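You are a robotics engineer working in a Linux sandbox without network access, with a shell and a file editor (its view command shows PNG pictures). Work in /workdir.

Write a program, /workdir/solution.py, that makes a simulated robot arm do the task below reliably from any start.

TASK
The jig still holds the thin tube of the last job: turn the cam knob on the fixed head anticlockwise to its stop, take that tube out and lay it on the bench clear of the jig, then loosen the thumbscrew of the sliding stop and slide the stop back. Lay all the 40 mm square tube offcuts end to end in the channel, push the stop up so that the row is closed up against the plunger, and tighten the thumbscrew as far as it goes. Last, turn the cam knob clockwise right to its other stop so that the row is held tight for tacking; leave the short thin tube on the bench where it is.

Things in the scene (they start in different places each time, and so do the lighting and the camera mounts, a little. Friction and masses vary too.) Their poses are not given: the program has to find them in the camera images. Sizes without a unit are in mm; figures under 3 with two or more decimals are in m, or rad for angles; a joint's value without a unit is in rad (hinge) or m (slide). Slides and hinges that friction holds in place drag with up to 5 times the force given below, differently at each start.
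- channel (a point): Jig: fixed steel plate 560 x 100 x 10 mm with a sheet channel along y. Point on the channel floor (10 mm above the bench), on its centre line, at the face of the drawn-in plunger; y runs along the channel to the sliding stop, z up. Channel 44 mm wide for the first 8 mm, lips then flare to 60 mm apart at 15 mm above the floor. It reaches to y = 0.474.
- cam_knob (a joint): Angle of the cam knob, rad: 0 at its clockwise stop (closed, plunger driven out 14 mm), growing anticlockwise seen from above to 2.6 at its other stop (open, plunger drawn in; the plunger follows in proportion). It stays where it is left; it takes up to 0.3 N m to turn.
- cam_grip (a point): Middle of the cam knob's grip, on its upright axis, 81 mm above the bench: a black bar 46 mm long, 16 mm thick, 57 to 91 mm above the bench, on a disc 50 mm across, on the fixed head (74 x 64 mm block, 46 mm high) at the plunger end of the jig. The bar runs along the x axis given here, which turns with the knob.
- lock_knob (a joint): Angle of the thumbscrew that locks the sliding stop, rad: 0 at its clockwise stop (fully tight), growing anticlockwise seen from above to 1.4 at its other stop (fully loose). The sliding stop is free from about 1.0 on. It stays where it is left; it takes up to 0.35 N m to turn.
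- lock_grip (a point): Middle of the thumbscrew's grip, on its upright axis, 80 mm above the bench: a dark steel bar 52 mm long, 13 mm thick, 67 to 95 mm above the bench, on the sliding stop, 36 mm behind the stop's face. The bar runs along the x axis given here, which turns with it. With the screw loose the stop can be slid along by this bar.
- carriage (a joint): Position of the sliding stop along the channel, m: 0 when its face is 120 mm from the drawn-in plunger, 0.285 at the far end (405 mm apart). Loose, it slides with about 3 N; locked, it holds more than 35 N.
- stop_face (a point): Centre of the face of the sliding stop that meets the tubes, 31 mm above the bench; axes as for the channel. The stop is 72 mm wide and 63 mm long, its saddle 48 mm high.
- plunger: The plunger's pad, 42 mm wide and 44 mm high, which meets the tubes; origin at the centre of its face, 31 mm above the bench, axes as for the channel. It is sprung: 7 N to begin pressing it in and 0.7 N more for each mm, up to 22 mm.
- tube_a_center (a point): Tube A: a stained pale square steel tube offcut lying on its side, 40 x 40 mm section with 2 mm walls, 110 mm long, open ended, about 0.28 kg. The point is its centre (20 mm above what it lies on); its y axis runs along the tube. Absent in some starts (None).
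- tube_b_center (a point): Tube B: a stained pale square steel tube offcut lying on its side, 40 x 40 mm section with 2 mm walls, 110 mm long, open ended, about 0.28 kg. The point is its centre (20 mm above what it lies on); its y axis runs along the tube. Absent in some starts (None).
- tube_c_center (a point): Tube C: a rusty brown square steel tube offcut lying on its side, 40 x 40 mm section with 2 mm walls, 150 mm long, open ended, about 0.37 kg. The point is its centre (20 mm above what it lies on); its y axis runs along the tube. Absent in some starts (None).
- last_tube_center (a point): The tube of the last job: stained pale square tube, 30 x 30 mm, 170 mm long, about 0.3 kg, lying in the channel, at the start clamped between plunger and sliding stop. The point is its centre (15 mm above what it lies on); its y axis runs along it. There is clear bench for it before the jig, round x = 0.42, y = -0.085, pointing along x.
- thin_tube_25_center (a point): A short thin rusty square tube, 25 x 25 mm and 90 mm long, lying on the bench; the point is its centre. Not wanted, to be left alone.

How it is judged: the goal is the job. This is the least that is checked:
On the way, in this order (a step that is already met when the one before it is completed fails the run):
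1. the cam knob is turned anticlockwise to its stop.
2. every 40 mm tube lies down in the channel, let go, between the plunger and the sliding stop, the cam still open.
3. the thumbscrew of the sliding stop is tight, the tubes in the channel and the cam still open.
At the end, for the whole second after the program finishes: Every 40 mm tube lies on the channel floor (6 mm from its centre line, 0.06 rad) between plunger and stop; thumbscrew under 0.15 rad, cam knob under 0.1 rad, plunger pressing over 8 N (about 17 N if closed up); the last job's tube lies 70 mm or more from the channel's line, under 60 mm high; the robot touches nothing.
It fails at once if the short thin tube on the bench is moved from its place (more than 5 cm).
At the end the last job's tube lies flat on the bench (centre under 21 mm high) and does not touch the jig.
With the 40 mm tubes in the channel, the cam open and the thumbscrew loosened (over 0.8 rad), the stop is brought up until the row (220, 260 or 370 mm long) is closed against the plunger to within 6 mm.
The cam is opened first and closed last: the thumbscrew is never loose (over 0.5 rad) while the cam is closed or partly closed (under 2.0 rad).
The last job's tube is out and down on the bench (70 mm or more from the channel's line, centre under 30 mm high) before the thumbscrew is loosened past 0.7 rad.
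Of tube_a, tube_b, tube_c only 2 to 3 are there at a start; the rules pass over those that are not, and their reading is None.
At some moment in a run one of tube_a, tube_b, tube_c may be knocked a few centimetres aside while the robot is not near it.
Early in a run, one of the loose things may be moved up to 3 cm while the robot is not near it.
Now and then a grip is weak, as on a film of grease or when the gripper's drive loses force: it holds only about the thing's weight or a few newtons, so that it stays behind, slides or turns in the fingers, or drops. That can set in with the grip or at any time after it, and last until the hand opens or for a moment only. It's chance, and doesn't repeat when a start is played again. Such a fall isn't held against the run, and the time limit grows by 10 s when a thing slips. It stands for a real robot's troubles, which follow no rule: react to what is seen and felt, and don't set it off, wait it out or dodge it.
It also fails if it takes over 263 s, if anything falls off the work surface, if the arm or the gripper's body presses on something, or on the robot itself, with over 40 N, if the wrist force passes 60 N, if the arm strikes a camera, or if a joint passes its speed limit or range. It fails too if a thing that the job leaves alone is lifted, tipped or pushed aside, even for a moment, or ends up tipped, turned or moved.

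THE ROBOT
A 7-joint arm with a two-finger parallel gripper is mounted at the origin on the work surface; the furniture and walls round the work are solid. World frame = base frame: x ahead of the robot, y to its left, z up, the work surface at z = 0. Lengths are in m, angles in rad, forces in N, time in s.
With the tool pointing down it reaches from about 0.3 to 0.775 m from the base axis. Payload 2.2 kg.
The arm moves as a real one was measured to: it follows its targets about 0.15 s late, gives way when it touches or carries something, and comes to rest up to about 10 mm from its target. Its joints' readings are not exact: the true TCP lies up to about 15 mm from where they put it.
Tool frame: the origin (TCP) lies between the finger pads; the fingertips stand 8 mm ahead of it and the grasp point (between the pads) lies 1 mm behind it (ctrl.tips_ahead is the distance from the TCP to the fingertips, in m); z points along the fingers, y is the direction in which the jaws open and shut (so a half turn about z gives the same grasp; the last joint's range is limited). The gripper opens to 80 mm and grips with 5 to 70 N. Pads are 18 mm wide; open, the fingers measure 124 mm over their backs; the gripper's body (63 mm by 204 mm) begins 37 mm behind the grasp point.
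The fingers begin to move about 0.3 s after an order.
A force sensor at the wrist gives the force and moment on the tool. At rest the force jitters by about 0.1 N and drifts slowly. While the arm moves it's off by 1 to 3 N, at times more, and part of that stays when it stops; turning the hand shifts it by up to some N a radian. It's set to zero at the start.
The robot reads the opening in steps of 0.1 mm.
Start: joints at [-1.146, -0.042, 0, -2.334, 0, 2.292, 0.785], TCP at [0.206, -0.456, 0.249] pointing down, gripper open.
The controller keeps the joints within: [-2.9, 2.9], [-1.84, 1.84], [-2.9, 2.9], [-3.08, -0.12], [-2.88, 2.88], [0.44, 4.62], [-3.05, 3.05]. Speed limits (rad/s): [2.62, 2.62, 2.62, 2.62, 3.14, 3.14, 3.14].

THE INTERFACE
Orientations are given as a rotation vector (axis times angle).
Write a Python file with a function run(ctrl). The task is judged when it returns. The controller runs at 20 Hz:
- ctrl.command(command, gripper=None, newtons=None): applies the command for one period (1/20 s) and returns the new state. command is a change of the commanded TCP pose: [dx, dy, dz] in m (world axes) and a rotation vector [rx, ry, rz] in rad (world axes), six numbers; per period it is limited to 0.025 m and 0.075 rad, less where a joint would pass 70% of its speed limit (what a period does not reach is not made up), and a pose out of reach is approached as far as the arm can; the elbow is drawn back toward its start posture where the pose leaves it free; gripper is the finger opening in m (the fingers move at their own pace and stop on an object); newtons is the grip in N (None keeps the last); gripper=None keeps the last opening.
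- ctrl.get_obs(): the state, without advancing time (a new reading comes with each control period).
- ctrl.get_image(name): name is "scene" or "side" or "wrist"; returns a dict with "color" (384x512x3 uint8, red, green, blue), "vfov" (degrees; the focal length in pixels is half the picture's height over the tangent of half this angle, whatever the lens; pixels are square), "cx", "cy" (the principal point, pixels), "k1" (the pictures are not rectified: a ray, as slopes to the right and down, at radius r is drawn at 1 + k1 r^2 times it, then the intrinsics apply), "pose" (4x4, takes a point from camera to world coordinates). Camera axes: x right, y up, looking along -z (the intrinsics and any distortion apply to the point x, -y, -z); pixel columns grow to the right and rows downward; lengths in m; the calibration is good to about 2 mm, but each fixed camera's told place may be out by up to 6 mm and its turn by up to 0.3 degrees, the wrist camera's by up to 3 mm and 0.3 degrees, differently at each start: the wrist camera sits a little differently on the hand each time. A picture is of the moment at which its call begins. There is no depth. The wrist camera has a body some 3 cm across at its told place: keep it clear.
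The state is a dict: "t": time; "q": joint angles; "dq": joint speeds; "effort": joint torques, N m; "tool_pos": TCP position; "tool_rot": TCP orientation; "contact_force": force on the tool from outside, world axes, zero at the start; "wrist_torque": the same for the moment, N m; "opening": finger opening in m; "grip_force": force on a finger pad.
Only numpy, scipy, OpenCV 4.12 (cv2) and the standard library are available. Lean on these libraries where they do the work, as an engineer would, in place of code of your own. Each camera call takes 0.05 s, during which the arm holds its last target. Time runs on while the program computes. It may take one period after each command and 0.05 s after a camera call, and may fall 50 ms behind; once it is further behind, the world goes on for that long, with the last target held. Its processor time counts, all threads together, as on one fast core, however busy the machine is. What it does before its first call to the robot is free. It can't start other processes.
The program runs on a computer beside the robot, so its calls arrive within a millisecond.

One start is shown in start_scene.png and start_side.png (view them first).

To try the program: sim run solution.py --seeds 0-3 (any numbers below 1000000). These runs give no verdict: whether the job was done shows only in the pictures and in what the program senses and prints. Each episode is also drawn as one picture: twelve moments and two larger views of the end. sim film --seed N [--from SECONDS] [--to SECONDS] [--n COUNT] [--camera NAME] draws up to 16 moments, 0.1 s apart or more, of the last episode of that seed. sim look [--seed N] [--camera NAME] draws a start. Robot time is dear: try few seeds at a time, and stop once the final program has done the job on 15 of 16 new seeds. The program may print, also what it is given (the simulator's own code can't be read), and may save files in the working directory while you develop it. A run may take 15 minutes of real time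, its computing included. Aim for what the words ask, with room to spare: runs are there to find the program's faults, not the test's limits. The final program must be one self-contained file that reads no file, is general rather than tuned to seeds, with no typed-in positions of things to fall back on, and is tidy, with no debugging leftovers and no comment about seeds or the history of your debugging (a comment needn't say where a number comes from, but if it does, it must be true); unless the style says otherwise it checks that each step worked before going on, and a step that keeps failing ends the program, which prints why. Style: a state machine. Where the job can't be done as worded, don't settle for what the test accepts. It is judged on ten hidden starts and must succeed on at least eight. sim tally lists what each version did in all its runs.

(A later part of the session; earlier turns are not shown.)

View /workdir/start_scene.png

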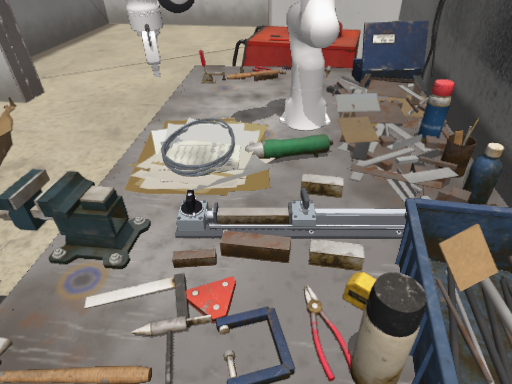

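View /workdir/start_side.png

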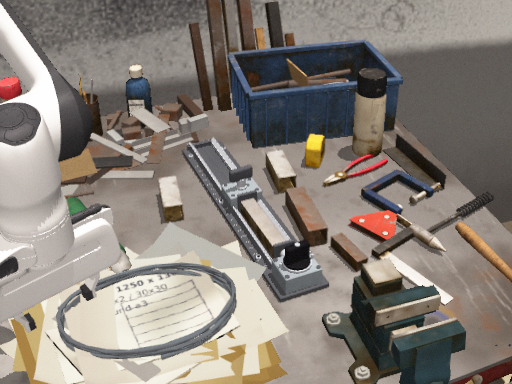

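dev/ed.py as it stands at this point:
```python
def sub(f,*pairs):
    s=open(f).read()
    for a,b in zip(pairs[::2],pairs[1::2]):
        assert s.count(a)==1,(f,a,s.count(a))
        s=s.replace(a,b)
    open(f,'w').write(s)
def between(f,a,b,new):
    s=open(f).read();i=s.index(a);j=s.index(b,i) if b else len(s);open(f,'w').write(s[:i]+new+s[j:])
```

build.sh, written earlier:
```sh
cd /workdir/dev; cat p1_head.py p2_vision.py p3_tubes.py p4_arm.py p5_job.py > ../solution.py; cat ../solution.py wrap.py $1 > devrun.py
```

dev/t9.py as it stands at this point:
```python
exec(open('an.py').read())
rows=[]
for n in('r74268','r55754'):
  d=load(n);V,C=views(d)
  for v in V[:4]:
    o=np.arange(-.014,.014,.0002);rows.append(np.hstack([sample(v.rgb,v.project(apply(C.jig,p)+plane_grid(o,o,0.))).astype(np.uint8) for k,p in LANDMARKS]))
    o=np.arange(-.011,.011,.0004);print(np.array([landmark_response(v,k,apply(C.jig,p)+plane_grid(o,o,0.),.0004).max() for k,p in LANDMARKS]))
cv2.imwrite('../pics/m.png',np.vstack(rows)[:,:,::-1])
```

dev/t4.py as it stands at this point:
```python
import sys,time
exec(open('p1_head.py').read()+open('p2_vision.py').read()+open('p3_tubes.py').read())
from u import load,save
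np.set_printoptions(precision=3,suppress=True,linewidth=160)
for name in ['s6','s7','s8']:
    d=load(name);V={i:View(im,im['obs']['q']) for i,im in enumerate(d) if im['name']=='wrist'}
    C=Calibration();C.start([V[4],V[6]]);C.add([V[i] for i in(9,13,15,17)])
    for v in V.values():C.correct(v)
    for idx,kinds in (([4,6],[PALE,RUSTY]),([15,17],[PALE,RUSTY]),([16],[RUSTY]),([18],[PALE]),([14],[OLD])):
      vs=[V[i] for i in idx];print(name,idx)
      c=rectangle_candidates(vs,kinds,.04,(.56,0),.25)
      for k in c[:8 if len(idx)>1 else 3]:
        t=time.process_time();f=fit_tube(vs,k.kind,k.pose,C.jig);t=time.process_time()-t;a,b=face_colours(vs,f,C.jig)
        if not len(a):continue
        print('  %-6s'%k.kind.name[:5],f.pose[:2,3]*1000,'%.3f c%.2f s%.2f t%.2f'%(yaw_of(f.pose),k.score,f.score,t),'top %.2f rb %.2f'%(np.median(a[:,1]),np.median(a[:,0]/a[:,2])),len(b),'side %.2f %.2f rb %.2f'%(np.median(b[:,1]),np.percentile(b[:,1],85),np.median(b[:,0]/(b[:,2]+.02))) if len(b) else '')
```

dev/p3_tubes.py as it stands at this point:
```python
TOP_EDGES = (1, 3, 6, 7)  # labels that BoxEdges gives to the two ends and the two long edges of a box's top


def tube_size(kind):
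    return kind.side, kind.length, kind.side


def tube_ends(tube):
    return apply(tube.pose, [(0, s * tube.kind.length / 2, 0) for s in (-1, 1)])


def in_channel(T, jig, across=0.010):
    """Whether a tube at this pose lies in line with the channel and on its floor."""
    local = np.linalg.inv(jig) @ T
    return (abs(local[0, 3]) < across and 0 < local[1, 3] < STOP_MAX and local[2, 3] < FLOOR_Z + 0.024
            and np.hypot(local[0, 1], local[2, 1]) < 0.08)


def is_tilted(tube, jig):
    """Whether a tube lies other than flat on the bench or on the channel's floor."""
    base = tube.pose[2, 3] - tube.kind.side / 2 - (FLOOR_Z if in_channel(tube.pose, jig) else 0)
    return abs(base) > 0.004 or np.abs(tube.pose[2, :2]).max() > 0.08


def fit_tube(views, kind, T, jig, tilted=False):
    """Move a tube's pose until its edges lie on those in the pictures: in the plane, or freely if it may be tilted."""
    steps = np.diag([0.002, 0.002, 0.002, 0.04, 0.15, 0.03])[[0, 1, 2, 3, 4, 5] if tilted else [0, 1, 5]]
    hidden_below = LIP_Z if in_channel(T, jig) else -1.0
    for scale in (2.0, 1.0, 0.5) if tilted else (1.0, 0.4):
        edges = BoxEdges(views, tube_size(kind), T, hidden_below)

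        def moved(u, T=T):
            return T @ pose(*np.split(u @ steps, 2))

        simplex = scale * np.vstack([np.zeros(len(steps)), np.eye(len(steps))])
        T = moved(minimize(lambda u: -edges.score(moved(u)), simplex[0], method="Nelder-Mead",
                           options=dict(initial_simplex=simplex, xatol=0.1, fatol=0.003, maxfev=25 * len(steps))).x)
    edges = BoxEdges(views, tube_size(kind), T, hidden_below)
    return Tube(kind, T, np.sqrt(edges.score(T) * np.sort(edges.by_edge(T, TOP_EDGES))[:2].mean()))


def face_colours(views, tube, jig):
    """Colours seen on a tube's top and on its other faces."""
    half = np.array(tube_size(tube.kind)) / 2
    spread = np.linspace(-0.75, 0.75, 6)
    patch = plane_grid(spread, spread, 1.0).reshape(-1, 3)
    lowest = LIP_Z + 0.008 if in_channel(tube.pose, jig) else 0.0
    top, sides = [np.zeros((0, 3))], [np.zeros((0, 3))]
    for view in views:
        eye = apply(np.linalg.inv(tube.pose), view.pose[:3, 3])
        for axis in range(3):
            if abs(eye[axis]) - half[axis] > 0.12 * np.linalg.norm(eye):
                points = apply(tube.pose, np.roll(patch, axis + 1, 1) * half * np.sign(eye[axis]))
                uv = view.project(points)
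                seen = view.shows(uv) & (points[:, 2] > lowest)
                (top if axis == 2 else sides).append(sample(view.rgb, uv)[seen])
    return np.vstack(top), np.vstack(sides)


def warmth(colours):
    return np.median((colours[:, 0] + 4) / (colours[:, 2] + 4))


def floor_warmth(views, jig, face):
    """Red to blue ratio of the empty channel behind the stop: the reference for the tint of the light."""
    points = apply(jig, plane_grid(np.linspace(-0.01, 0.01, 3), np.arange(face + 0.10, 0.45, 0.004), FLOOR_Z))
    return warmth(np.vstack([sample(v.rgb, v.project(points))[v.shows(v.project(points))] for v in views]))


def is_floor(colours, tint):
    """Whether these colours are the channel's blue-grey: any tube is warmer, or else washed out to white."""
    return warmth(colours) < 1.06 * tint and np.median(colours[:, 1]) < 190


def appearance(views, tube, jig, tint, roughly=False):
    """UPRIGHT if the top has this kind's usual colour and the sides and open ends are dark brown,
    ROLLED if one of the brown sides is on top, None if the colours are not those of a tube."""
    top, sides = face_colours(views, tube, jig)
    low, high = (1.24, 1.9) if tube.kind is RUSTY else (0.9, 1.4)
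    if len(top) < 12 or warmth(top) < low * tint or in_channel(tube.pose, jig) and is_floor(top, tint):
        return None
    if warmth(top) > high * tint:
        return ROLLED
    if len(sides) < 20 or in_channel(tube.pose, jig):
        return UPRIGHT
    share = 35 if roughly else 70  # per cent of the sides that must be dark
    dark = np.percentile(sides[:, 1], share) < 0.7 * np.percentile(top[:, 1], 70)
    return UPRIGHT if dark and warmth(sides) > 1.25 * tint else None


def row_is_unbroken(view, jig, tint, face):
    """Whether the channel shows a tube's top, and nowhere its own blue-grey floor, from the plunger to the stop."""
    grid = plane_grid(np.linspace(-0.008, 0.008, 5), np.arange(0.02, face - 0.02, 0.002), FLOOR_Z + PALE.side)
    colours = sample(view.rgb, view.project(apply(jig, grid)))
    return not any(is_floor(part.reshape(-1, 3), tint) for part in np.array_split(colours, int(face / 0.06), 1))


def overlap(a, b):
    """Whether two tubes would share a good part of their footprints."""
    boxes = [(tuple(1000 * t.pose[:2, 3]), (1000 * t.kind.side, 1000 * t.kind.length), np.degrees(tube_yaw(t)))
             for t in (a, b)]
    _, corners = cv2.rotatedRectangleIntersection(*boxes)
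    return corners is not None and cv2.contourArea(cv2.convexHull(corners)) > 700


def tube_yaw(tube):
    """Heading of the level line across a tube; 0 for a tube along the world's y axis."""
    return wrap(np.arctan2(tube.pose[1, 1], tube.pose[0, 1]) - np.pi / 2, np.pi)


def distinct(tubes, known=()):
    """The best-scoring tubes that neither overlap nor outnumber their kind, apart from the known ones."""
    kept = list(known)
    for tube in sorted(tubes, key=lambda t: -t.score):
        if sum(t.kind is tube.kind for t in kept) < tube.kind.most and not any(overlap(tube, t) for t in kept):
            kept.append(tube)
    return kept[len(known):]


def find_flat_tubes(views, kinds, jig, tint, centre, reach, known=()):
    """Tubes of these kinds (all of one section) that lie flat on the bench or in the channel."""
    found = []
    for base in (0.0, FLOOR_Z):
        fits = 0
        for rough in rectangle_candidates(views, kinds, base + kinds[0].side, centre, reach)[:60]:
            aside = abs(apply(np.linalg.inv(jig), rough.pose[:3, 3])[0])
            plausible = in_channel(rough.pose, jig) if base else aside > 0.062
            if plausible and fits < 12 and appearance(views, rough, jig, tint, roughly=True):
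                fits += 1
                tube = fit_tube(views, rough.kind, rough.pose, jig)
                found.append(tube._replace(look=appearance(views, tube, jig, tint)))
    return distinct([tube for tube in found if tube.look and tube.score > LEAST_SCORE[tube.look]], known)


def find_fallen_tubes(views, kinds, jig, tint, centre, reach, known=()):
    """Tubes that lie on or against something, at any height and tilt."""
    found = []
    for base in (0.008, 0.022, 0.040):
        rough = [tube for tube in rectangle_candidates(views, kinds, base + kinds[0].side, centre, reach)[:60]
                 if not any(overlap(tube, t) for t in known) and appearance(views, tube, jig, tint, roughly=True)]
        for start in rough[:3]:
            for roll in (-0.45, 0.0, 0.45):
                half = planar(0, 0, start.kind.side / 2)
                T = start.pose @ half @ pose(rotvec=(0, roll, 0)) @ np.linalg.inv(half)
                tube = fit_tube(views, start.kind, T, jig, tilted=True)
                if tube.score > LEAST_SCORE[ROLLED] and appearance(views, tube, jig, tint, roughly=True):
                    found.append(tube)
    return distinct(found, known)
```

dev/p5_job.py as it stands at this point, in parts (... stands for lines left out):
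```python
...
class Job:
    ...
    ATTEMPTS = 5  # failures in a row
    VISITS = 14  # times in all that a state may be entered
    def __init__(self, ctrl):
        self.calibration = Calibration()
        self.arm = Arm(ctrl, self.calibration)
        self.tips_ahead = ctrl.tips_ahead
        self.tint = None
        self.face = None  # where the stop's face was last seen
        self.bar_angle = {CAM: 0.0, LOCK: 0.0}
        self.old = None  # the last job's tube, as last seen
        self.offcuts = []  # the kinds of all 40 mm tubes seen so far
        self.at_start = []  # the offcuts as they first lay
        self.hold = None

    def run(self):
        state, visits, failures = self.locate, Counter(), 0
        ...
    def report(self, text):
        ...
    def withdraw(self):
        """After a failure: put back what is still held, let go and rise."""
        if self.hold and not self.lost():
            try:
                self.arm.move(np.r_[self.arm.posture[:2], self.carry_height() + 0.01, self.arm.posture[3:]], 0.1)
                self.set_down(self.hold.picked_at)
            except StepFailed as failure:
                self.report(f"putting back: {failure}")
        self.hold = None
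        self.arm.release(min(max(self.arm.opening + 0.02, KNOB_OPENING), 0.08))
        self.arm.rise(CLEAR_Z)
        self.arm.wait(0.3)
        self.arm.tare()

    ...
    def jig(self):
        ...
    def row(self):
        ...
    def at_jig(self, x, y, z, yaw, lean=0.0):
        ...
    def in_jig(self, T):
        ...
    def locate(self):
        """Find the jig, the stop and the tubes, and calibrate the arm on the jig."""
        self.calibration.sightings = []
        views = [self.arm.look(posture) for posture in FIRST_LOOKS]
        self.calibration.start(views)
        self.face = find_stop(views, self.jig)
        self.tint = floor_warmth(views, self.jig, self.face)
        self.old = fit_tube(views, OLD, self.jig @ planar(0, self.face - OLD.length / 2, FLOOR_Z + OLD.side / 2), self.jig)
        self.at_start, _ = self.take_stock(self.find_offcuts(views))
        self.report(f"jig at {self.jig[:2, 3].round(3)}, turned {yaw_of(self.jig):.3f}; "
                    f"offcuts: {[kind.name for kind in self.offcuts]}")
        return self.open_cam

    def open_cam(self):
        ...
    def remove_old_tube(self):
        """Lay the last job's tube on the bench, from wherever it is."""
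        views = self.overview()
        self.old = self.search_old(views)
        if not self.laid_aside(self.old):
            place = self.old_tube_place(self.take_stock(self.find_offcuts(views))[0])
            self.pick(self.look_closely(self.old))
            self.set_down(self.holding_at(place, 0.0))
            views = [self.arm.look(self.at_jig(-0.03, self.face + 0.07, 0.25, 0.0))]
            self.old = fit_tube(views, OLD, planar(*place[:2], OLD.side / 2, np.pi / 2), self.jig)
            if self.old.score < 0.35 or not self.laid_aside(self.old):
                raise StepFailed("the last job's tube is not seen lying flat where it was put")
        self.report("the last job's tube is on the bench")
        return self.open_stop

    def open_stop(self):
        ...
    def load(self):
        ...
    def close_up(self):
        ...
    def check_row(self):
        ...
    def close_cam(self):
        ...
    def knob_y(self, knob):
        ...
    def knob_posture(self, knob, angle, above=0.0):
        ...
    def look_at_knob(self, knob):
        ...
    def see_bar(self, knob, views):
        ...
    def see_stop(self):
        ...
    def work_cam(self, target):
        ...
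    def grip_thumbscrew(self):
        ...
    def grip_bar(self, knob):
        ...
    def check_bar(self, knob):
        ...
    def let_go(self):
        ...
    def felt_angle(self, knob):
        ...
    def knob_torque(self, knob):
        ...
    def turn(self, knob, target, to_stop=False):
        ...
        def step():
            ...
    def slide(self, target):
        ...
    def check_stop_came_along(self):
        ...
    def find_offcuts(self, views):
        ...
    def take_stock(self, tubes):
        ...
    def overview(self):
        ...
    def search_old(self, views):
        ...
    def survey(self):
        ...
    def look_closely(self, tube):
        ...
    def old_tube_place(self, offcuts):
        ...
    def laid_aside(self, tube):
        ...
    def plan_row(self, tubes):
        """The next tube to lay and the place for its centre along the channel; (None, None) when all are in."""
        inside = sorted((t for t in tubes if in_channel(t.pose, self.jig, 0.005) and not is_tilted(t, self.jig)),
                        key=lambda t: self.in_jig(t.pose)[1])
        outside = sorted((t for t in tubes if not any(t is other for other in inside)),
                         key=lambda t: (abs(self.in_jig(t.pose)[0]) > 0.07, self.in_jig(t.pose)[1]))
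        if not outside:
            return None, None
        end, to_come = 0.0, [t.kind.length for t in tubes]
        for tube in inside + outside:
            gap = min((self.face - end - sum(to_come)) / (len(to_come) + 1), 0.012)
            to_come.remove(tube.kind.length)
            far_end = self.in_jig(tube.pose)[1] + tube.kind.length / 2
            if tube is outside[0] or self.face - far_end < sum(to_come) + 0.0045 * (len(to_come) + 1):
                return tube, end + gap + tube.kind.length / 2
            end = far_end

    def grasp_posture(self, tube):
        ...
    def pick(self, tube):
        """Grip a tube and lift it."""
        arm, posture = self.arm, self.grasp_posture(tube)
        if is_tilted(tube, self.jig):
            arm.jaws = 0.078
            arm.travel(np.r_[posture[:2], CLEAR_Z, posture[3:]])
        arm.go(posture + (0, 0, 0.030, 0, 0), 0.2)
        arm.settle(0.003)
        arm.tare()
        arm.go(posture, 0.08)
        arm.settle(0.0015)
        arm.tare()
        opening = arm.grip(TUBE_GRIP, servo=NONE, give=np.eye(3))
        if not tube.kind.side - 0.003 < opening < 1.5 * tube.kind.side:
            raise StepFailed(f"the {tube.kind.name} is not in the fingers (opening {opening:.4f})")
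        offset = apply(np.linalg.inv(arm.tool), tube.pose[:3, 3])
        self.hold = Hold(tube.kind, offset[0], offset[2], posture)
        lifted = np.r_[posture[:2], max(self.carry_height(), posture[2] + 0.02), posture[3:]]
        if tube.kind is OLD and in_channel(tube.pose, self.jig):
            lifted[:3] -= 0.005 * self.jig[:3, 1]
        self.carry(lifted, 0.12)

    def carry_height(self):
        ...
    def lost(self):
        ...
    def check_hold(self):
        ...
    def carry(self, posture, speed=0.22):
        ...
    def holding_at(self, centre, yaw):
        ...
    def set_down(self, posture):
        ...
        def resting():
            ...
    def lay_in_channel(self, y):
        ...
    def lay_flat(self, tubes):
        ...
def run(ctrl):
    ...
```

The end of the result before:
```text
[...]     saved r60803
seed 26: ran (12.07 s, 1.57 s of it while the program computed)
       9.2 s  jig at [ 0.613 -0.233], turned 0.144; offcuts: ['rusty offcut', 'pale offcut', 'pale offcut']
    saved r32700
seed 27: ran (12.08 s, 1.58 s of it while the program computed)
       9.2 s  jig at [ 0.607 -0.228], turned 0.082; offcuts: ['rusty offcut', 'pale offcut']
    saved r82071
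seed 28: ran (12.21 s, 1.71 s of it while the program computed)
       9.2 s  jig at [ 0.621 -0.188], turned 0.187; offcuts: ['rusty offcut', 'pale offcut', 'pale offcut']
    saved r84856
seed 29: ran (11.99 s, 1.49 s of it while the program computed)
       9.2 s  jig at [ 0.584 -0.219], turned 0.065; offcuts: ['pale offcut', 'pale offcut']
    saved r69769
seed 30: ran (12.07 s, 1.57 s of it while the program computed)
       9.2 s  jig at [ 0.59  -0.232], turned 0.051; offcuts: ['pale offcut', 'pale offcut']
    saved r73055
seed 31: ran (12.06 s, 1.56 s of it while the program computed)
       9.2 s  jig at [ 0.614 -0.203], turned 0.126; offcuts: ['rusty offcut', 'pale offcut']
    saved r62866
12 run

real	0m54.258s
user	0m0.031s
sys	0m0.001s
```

```bash
cd /workdir/dev; cat > t10.py <<'E'
exec(open('t7.py').read().split("if __name")[0])
I=[]
for k,n in enumerate('r55889 r90513 r54990 r73627 r74809 r60803 r32700 r82071 r84856 r69769 r73055 r62866 r74268 r55754'.split()):
    d=load(n);vs=[View(im,im['obs']['q']) for im in d['ims'][:4]];C=Calibration();C.start(vs);J=C.jig;f=find_stop(vs,J);tint=floor_warmth(vs,J,f)
    r=[np.linalg.norm(v.project(apply(J,p))-uv) for v,p,uv in C.sightings]
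    old=fit_tube(vs,OLD,J@planar(0,f-.085,.025),J)
    print(20+k,len(r),len({p for _,p,_ in C.sightings}),'res %.2f %.2f'%(np.median(r),max(r)),C.x[:5]*1e3,'f%.4f tint %.2f old %.2f %.2f'%(f,tint,old.score,warmth(face_colours(vs,old,J)[0])/tint))
    for idx in([0,1,2,3],[0,1],[2,3]):
      w=[vs[i] for i in idx]
      print('     ',' | '.join(desc(w,t).replace('upright','') for t in find_flat_tubes(w,[PALE,RUSTY],J,tint,apply(J,(0,.24,0)),.23,[old])))
    if k<12:I.append(d['ims'][2]['color'])
cv2.imwrite('../pics/m.png',np.vstack([np.hstack(I[i:i+3]) for i in range(0,12,3)])[:,:,::-1])
E
python3 t10.py
```

View /workdir/pics/m.png

```text
20 22 10 res 0.10 0.31 [ 8.132  0.332 -7.844 17.726 -0.986] f0.1870 tint 0.95 old 0.80 1.13
      rusty [105. 127.  20.] 0.08 s0.80  top 1.35 n88 side 1.60 0.59
      pale  [120. 296.  20.] 0.06 s0.79  top 1.09 n123 side 1.77 0.53 | rusty [105. 126.  20.] 0.08 s0.77  top 1.35 n88 side 1.60 0.61
      rusty [105. 127.  20.] 0.07 s0.80  top 1.36 n0 side 0.00 0.00 | pale  [101. 289.  20.] 0.06 s0.74  top 1.10 n36 side 1.86 0.56
21 22 10 res 0.15 0.66 [ 8.114 -0.111 -7.422 17.114 -0.628] f0.1835 tint 0.90 old 0.79 1.17
      pale  [-140.  291.   20.] 0.30 s0.77  top 1.14 n252 side 2.13 0.30 | rusty [101. 153.  20.] 0.01 s0.75  top 1.44 n96 side 1.83 0.38
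      rusty [100. 153.  20.] 0.01 s0.78  top 1.43 n96 side 1.81 0.38 | pale  [-141.  291.   20.] 0.30 s0.75  top 1.14 n108 side 2.14 0.36
      pale  [-141.  290.   20.] 0.29 s0.78  top 1.14 n144 side 2.11 0.28 | rusty [101. 153.  20.] 0.01 s0.74  top 1.44 n0 side 0.00 0.00
22 23 10 res 0.14 0.62 [11.302  3.828  0.632 17.203 -7.652] f0.1820 tint 0.90 old 0.82 1.20
      rusty [127. 319.  20.] 0.08 s0.77  top 1.47 n158 side 1.81 0.30
      rusty [127. 319.  20.] 0.08 s0.77  top 1.47 n122 side 1.83 0.28 | pale  [108. 167.  20.] -0.07 s0.74  top 1.17 n96 side 1.96 0.25
      pale  [ 99. 181.  20.] -0.07 s0.73  top 1.17 n36 side 2.06 0.29
23 21 10 res 0.09 0.45 [  8.688   7.252 -10.231  17.068   1.81 ] f0.1810 tint 0.96 old 0.83 1.18
      pale  [-122.  314.   20.] -0.11 s0.76  top 1.17 n203 side 2.06 0.29 | pale  [126. 322.  20.] 0.34 s0.74  top 1.15 n190 side 1.94 0.28
      pale  [-122.  314.   20.] -0.11 s0.76  top 1.17 n95 side 2.03 0.29 | pale  [126. 323.  20.] 0.34 s0.73  top 1.15 n119 side 1.94 0.31
      pale  [-123.  316.   20.] -0.13 s0.76  top 1.17 n108 side 2.06 0.30 | pale  [126. 322.  20.] 0.34 s0.76  top 1.16 n70 side 1.94 0.24
24 21 10 res 0.12 0.48 [ 8.712  0.938 -3.281 17.656 -5.023] f0.1835 tint 0.88 old 0.83 1.18
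      pale  [-125.  315.   20.] 0.15 s0.77  top 1.17 n216 side 2.15 0.22 | rusty [132. 297.  20.] -0.04 s0.76  top 1.45 n161 side 1.82 0.21 | pale  [109. 145.  20.] -0.15 s0.72  top 1.15 n90 side 1.90 0.19
      rusty [131. 297.  20.] -0.04 s0.77  top 1.44 n125 side 1.80 0.21 | pale  [-124.  315.   20.] 0.15 s0.77  top 1.17 n108 side 2.11 0.25 | pale  [109. 145.  20.] -0.15 s0.70  top 1.15 n90 side 1.96 0.19
      pale  [-125.  315.   20.] 0.15 s0.77  top 1.16 n108 side 2.22 0.20 | rusty [132. 297.  20.] -0.05 s0.75  top 1.46 n36 side 1.86 0.22 | pale  [109. 145.  20.] -0.15 s0.71  top 1.15 n0 side 0.00 0.00
25 19 10 res 0.10 0.21 [12.612  4.644 -0.635 17.498 -6.963] f0.1810 tint 0.91 old 0.85 1.19
      pale  [-141.  320.   20.] 0.27 s0.81  top 1.15 n216 side 2.25 0.39
      pale  [128. 355.  20.] 0.45 s0.80  top 1.13 n111 side 2.01 0.35 | pale  [-140.  320.   20.] 0.26 s0.80  top 1.14 n108 side 2.17 0.37
      pale  [-140.  320.   20.] 0.28 s0.80  top 1.16 n108 side 2.31 0.39 | pale  [115. 377.  20.] 0.45 s0.79  top 1.16 n93 side 2.09 0.27
26 23 10 res 0.15 0.43 [10.362 -0.182 -3.637 16.505 -2.857] f0.1820 tint 0.88 old 0.82 1.19
      rusty [-132.  312.   20.] -0.25 s0.77  top 1.42 n206 side 2.11 0.21 | pale  [110. 150.  20.] 0.09 s0.72  top 1.15 n90 side 1.97 0.29 | pale  [135. 323.  20.] -0.10 s0.71  top 1.15 n151 side 2.07 0.31
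      rusty [-132.  312.   20.] -0.25 s0.78  top 1.42 n98 side 2.08 0.21 | pale  [110. 150.  20.] 0.10 s0.70  top 1.15 n90 side 1.92 0.29 | pale  [135. 323.  20.] -0.12 s0.68  top 1.15 n115 side 2.03 0.32
      rusty [-132.  312.   20.] -0.25 s0.77  top 1.42 n108 side 2.12 0.21 | pale  [110. 150.  20.] 0.09 s0.68  top 1.16 n0 side 0.00 0.00 | pale  [135. 322.  20.] -0.09 s0.68  top 1.17 n36 side 2.17 0.32
27 24 10 res 0.15 0.54 [ 8.685  2.297 -2.33  17.742 -5.782] f0.1835 tint 0.91 old 0.81 1.16
      rusty [-152.  322.   20.] -0.20 s0.74  top 1.41 n200 side 2.09 0.25 | pale  [120. 343.  20.] 0.00 s0.69  top 1.12 n147 side 2.06 0.38
      rusty [-152.  322.   20.] -0.20 s0.74  top 1.40 n92 side 2.04 0.24 | pale  [110. 160.  20.] -0.08 s0.73  top 1.12 n93 side 1.88 0.28 | pale  [119. 343.  20.] 0.01 s0.70  top 1.12 n112 side 2.02 0.36
      rusty [-152.  322.   20.] -0.20 s0.73  top 1.41 n108 side 2.13 0.25 | pale  [122. 143.  20.] -0.09 s0.73  top 1.12 n0 side 0.00 0.00 | pale  [120. 343.  20.] 0.00 s0.68  top 1.13 n36 side 2.15 0.34
28 24 11 res 0.17 0.59 [ 9.264  1.819 -2.087 17.889 -5.606] f0.1865 tint 0.89 old 0.82 1.15
      rusty [95. 93. 20.] 0.17 s0.78  top 1.39 n84 side 1.73 0.42 | pale  [-135.  277.   20.] 0.19 s0.73  top 1.13 n216 side 2.13 0.32 | pale  [126. 259.  20.] 0.42 s0.71  top 1.13 n158 side 1.98 0.27
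      rusty [95. 93. 20.] 0.18 s0.79  top 1.37 n84 side 1.75 0.42 | pale  [-135.  277.   20.] 0.19 s0.74  top 1.13 n108 side 2.10 0.38 | pale  [126. 259.  20.] 0.42 s0.72  top 1.13 n93 side 2.01 0.27
      rusty [95. 93. 20.] 0.17 s0.79  top 1.40 n0 side 0.00 0.00 | pale  [-134.  277.   20.] 0.20 s0.73  top 1.13 n108 side 2.15 0.26 | pale  [126. 260.  20.] 0.41 s0.71  top 1.13 n66 side 1.97 0.26
29 19 10 res 0.12 0.43 [11.761 -3.147 -3.293 17.915 -2.746] f0.1815 tint 0.95 old 0.81 1.15
      pale  [139. 329.  20.] 0.02 s0.73  top 1.11 n147 side 2.00 0.29 | pale  [107. 127.  20.] 0.26 s0.70  top 1.10 n72 side 1.89 0.27
      pale  [107. 127.  20.] 0.26 s0.70  top 1.10 n72 side 1.87 0.27 | pale  [139. 329.  20.] 0.03 s0.70  top 1.08 n109 side 1.97 0.30
      pale  [139. 329.  20.] 0.02 s0.71  top 1.13 n36 side 2.08 0.28 | pale  [107. 127.  20.] 0.24 s0.63  top 1.11 n0 side 0.00 0.00
30 21 10 res 0.14 0.64 [11.63   1.331  1.524 17.364 -8.499] f0.1885 tint 0.90 old 0.66 1.14
      pale  [-135.  312.   20.] 0.34 s0.77  top 1.12 n252 side 2.05 0.43 | pale  [127. 323.  20.] -0.01 s0.75  top 1.12 n157 side 2.02 0.47
      pale  [-135.  313.   20.] 0.34 s0.76  top 1.12 n108 side 2.05 0.47 | pale  [127. 323.  20.] -0.01 s0.75  top 1.12 n121 side 1.97 0.45 | rusty [122. 148.  20.] 0.08 s0.57  top 1.36 n86 side 1.72 0.61
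      pale  [-134.  312.   20.] 0.35 s0.78  top 1.12 n144 side 2.07 0.39 | rusty [104. 168.  20.] 0.07 s0.74  top 1.38 n0 side 0.00 0.00 | pale  [127. 324.  20.] -0.00 s0.71  top 1.12 n36 side 2.17 0.50
31 22 9 res 0.17 0.62 [ 9.799  1.114 -3.85  16.161 -2.88 ] f0.1835 tint 0.92 old 0.80 1.16
      rusty [120. 285.  20.] -0.26 s0.78  top 1.45 n108 side 1.84 0.36 | pale  [ 97. 115.  20.] 0.48 s0.73  top 1.13 n36 side 1.88 0.21
      rusty [120. 285.  20.] -0.26 s0.76  top 1.44 n72 side 1.84 0.37 | pale  [ 96. 115.  20.] 0.47 s0.73  top 1.12 n36 side 1.87 0.21
      rusty [121. 285.  20.] -0.26 s0.78  top 1.44 n36 side 1.84 0.23 | pale  [ 97. 114.  20.] 0.47 s0.70  top 1.13 n0 side 0.00 0.00
32 17 9 res 0.10 0.50 [ 8.614  1.358 -1.816 17.161 -6.951] f0.1835 tint 0.96 old 0.81 1.16
      pale  [-159.  325.   20.] 0.31 s0.73  top 1.13 n252 side 2.08 0.34 | pale  [102. 347.  20.] 0.10 s0.72  top 1.14 n149 side 2.05 0.42
      pale  [-159.  325.   20.] 0.30 s0.73  top 1.10 n108 side 2.06 0.35 | pale  [102. 347.  20.] 0.11 s0.70  top 1.13 n113 side 2.01 0.38
      pale  [-159.  325.   20.] 0.31 s0.74  top 1.14 n144 side 2.09 0.34 | pale  [102. 347.  20.] 0.09 s0.73  top 1.15 n36 side 2.16 0.40
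33 23 10 res 0.14 0.60 [ 6.375  2.498 -3.153 17.586 -6.29 ] f0.1830 tint 0.91 old 0.81 1.15
      rusty [-148.  292.   20.] -0.18 s0.76  top 1.41 n203 side 1.64 0.28 | pale  [ 97. 331.  20.] 0.18 s0.68  top 1.12 n151 side 1.85 0.29
      rusty [-148.  291.   20.] -0.18 s0.76  top 1.41 n95 side 1.59 0.32 | pale  [ 95. 141.  20.] -0.09 s0.69  top 1.11 n90 side 1.68 0.25 | pale  [ 96. 331.  20.] 0.18 s0.64  top 1.11 n115 side 1.71 0.29
      rusty [-148.  292.   20.] -0.18 s0.76  top 1.41 n108 side 1.72 0.26 | pale  [ 97. 331.  20.] 0.18 s0.71  top 1.12 n36 side 2.12 0.28 | pale  [ 87. 158.  20.] -0.11 s0.60  top 1.12 n0 side 0.00 0.00
```

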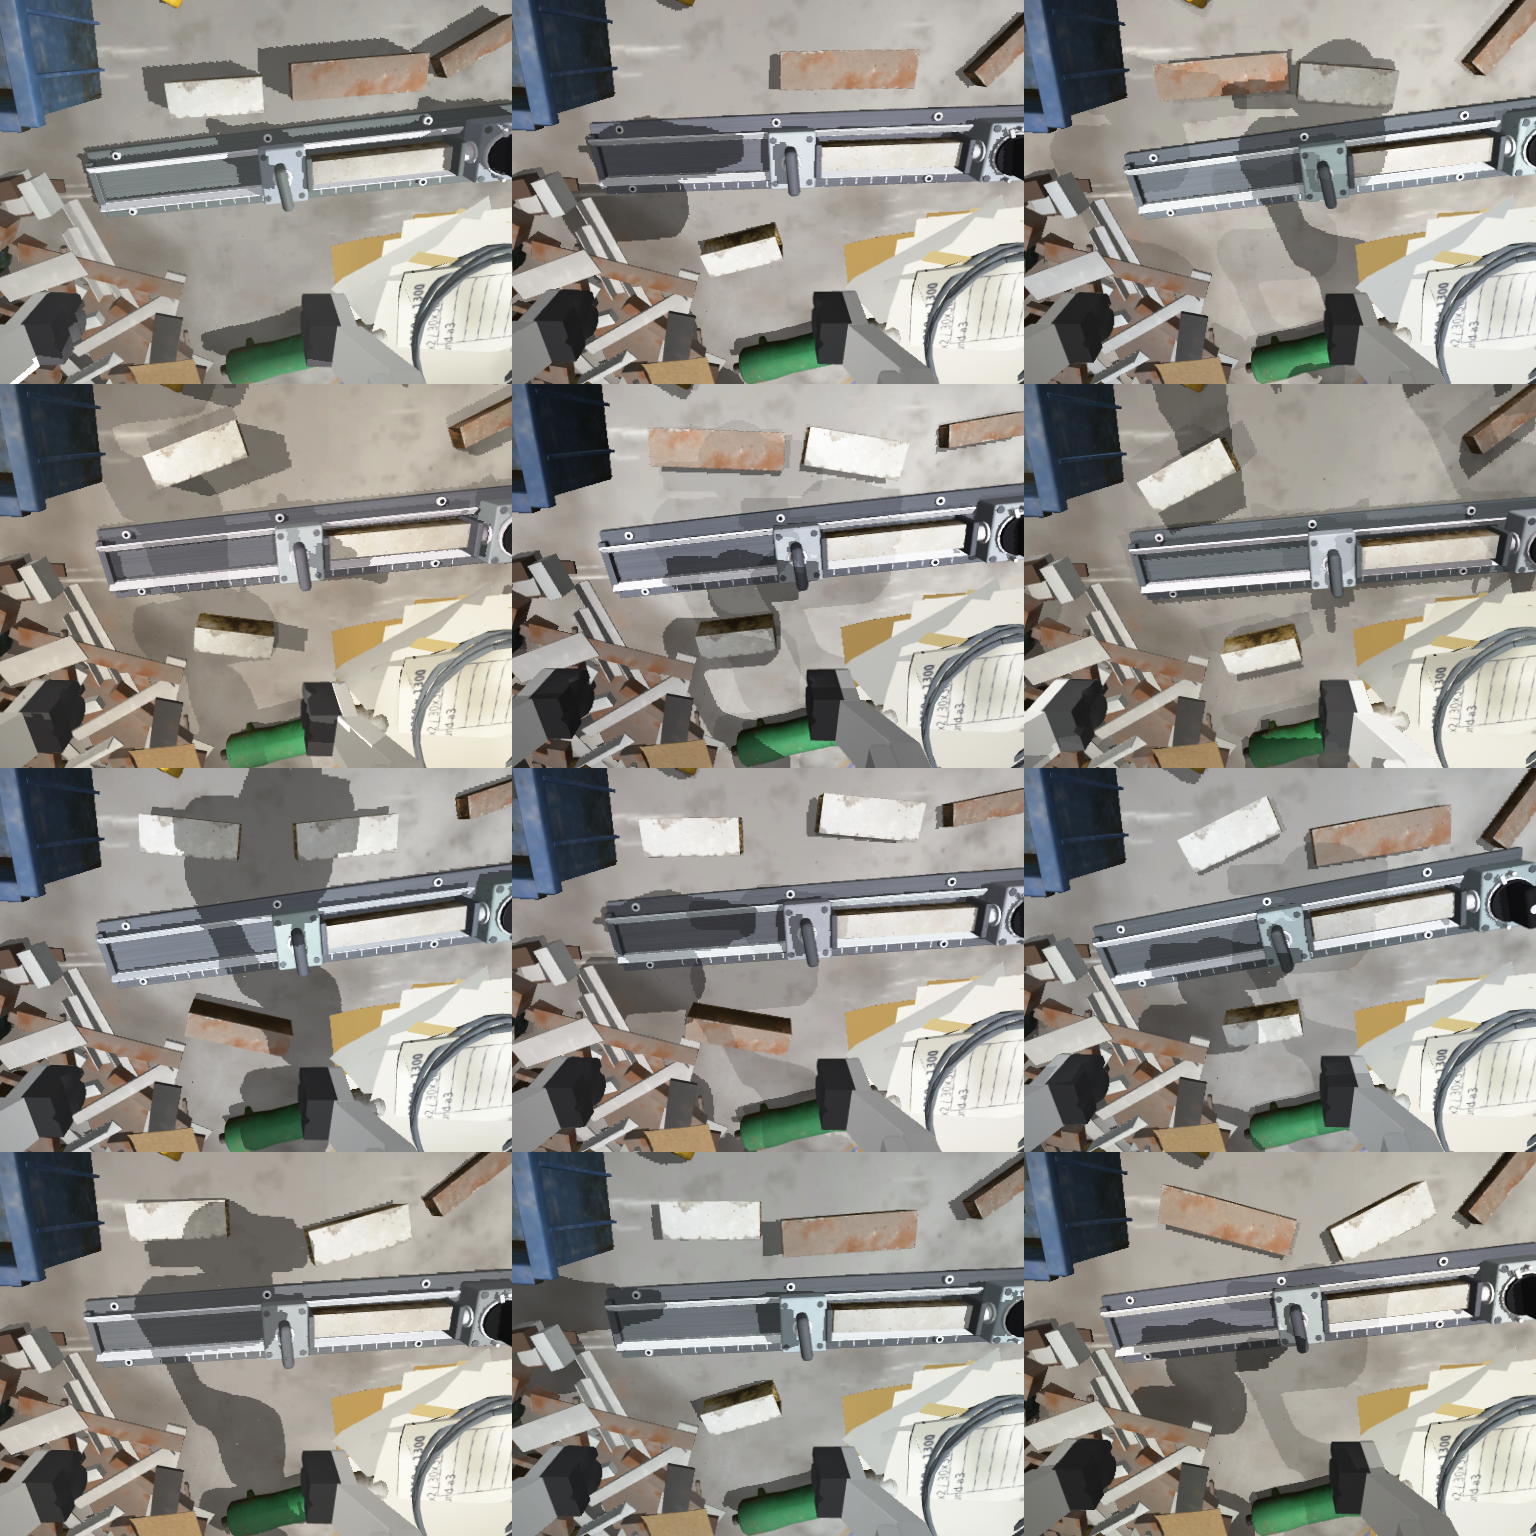

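```bash
cd /workdir/dev; python3 - <<'E'
from ed import *
sub('p3_tubes.py','< 0.7 * np.percentile','< 0.85 * np.percentile','warmth(sides) > 1.25','warmth(sides) > 1.33')
sub('p4_arm.py','> 14','> 12')
sub('p5_job.py','self.take_stock(self.find_offcuts(views))\n        self.report(f"jig','self.take_stock(self.find_offcuts(views[-2:]))\n        self.report(f"jig',
'        if self.hold and not self.lost():\n','        self.arm.back_off()\n        if self.hold and not self.lost():\n',
'''        inside = sorted((t for t in tubes if in_channel(t.pose, self.jig, 0.005) and not is_tilted(t, self.jig)),
                        key=lambda t: self.in_jig(t.pose)[1])''','''        inside = sorted((t for t in tubes if in_channel(t.pose, self.jig, 0.005) and not is_tilted(t, self.jig)
                         and self.in_jig(t.pose)[1] < self.face), key=lambda t: self.in_jig(t.pose)[1])''',
'''        arm.go(posture + (0, 0, 0.030, 0, 0), 0.2)
        arm.settle(0.003)
        arm.tare()
        arm.go(posture, 0.08)
        arm.settle(0.0015)
''','''        # If something was in the hand's way last time, take the tube off centre, at either side in turn.
        shift = 0.022 * (0, 1, -1)[self.blocked % 3]
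        posture[:3] += shift * hand_pose(posture[:3], *posture[3:])[:3, 0]
        self.blocked += 1
        arm.tare()
        arm.go(posture + (0, 0, 0.030, 0, 0), 0.11)
        arm.settle(0.003)
        arm.go(posture, 0.07)
        arm.settle(0.0015)
        if arm.tool[2, 3] > posture[2] + 0.005:
            raise StepFailed(f"the fingers do not get down beside the {tube.kind.name}")
        self.blocked = 0
''','        self.hold = None\n\n    def run','        self.hold = None\n        self.blocked = 0  # times running that the hand did not get down to a tube\n\n    def run')
E
sed -i 's/^_drops=.*/_drops=[(0.012,0.6),(0.055,0.0),(0.0,0.22)]/' inj1.py
cat > inj2.py <<'E'

_t={}
_turn=Job.turn;_slide=Job.slide;_sd=Job.set_down
def _weak(self,key,delay):
    if key not in _t: _t[key]=self.arm.obs['t']+delay;_t['on']=_t[key];print('INJECT weak',key)
def _turn2(self,k,target,to_stop=False):
    if target==0: _weak(self,k.name,1.0)
    _turn(self,k,target,to_stop)
def _slide2(self,target):
    _weak(self,'slide%d'%(target>self.row),0.6);_slide(self,target)
def _sd2(self,p):
    if 'old' not in _t:
        _t['old']=1;print('INJECT old drop');q=self.arm.posture;self.carry(np.r_[(.7*q+.3*p)[:2],q[2],(.7*q+.3*p)[3:]])
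        self.arm.wait(.3);self.arm.jaws=self.hold.kind.side+.004;self.arm.wait(.7);self.arm.jaws=0;self.arm.wait(.7)
    _sd(self,p)
def _hook(s,g,n):
    if g>0:_t.pop('on',0)
    return g,(5 if s.job.arm.obs['t']>_t.get('on',1e9) else n)
Job.turn=_turn2;Job.slide=_slide2;Job.set_down=_sd2
E
sh build.sh inj1.py; cp devrun.py devA.py; sh build.sh inj2.py; cd ..; sim run dev/devA.py --seeds 24 > dev/a.txt; sim run dev/devrun.py --seeds 25; cat dev/a.txt
```

```text
seed 25: ran (78.3 s, 13.55 s of it while the program computed)
  peaks (forces smoothed over 0.04 s; joint_speed as a share of its limit): {'wrist_N': 7.39, 'joint_speed': 0.43}
  printed:
       9.2 s  jig at [ 0.592 -0.245], turned 0.092; offcuts: ['pale offcut', 'pale offcut']
      19.7 s  cam knob turned to 2.622 rad
      22.4 s  cam knob seen at 2.61 rad
    INJECT old drop
      38.3 s  remove_old_tube: the last job's tube slipped out of the fingers
      46.4 s  remove_old_tube: the last job's tube was not found
      56.1 s  remove_old_tube: the last job's tube was not found
      65.8 s  remove_old_tube: the last job's tube was not found
      75.0 s  remove_old_tube: the last job's tube was not found
      77.0 s  giving up: the step remove_old_tube keeps failing
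    saved r60803
seed 25 drawn, picture: /workdir/pics/film_25_25.png
1 run
seed 24: ran (188.37 s, 10.12 s of it while the program computed)
  peaks (forces smoothed over 0.04 s; joint_speed as a share of its limit): {'wrist_N': 19.55, 'joint_speed': 0.6}
  printed:
       9.2 s  jig at [ 0.602 -0.222], turned 0.111; offcuts: ['pale offcut', 'rusty offcut', 'pale offcut']
      19.5 s  cam knob turned to 2.616 rad
      22.1 s  cam knob seen at 2.61 rad
      40.4 s  last job's tube set down, touching -0.6 mm from the expected height
      43.2 s  the last job's tube is on the bench
      50.6 s  thumbscrew turned to 1.238 rad
      54.1 s  stop slid to 0.4006 with 8 N
      57.0 s  the stop is back at 0.402
    INJECT drop 0.012 0.6
      71.9 s  load: the pale offcut slipped out of the fingers
      90.3 s  pale offcut set down, touching -1.1 mm from the expected height
    INJECT drop 0.055 0.0
     104.8 s  load: the pale offcut slipped out of the fingers
     118.6 s  pale offcut set down, touching -0.2 mm from the expected height
    INJECT drop 0.0 0.22
     132.3 s  load: the rusty offcut slipped out of the fingers
     150.2 s  rusty offcut set down, touching -0.7 mm from the expected height
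     154.5 s  all offcuts lie in the channel
     163.9 s  stop slid to 0.3678 with 18 N
     167.4 s  thumbscrew turned to -0.023 rad
     170.3 s  stop locked at 0.3665 for a row of 0.370; thumbscrew seen at -0.01 rad
     184.0 s  cam knob turned to -0.023 rad
     186.8 s  cam knob seen at 0.01 rad
     186.8 s  done
    saved r74809
seed 24 drawn, picture: /workdir/pics/film_24_24.png
1 run
```

```bash
cd /workdir/dev; python3 -c "
exec(open('an.py').read())
d=load('r60803');sheet(d,[9,10,11],3,1.25,'m')
d=load('r74809');T=[im['obs']['t'] for im in d['ims']];i=[int(np.searchsorted(T,t)) for t in(72,105,133)];sheet(d,[k+j for k in i for j in range(3)],3,1.25,'m2')
cv2.imwrite('../pics/m.png',np.vstack([cv2.imread('../pics/m.png'),cv2.imread('../pics/m2.png')]))"
```

View /workdir/pics/m.png

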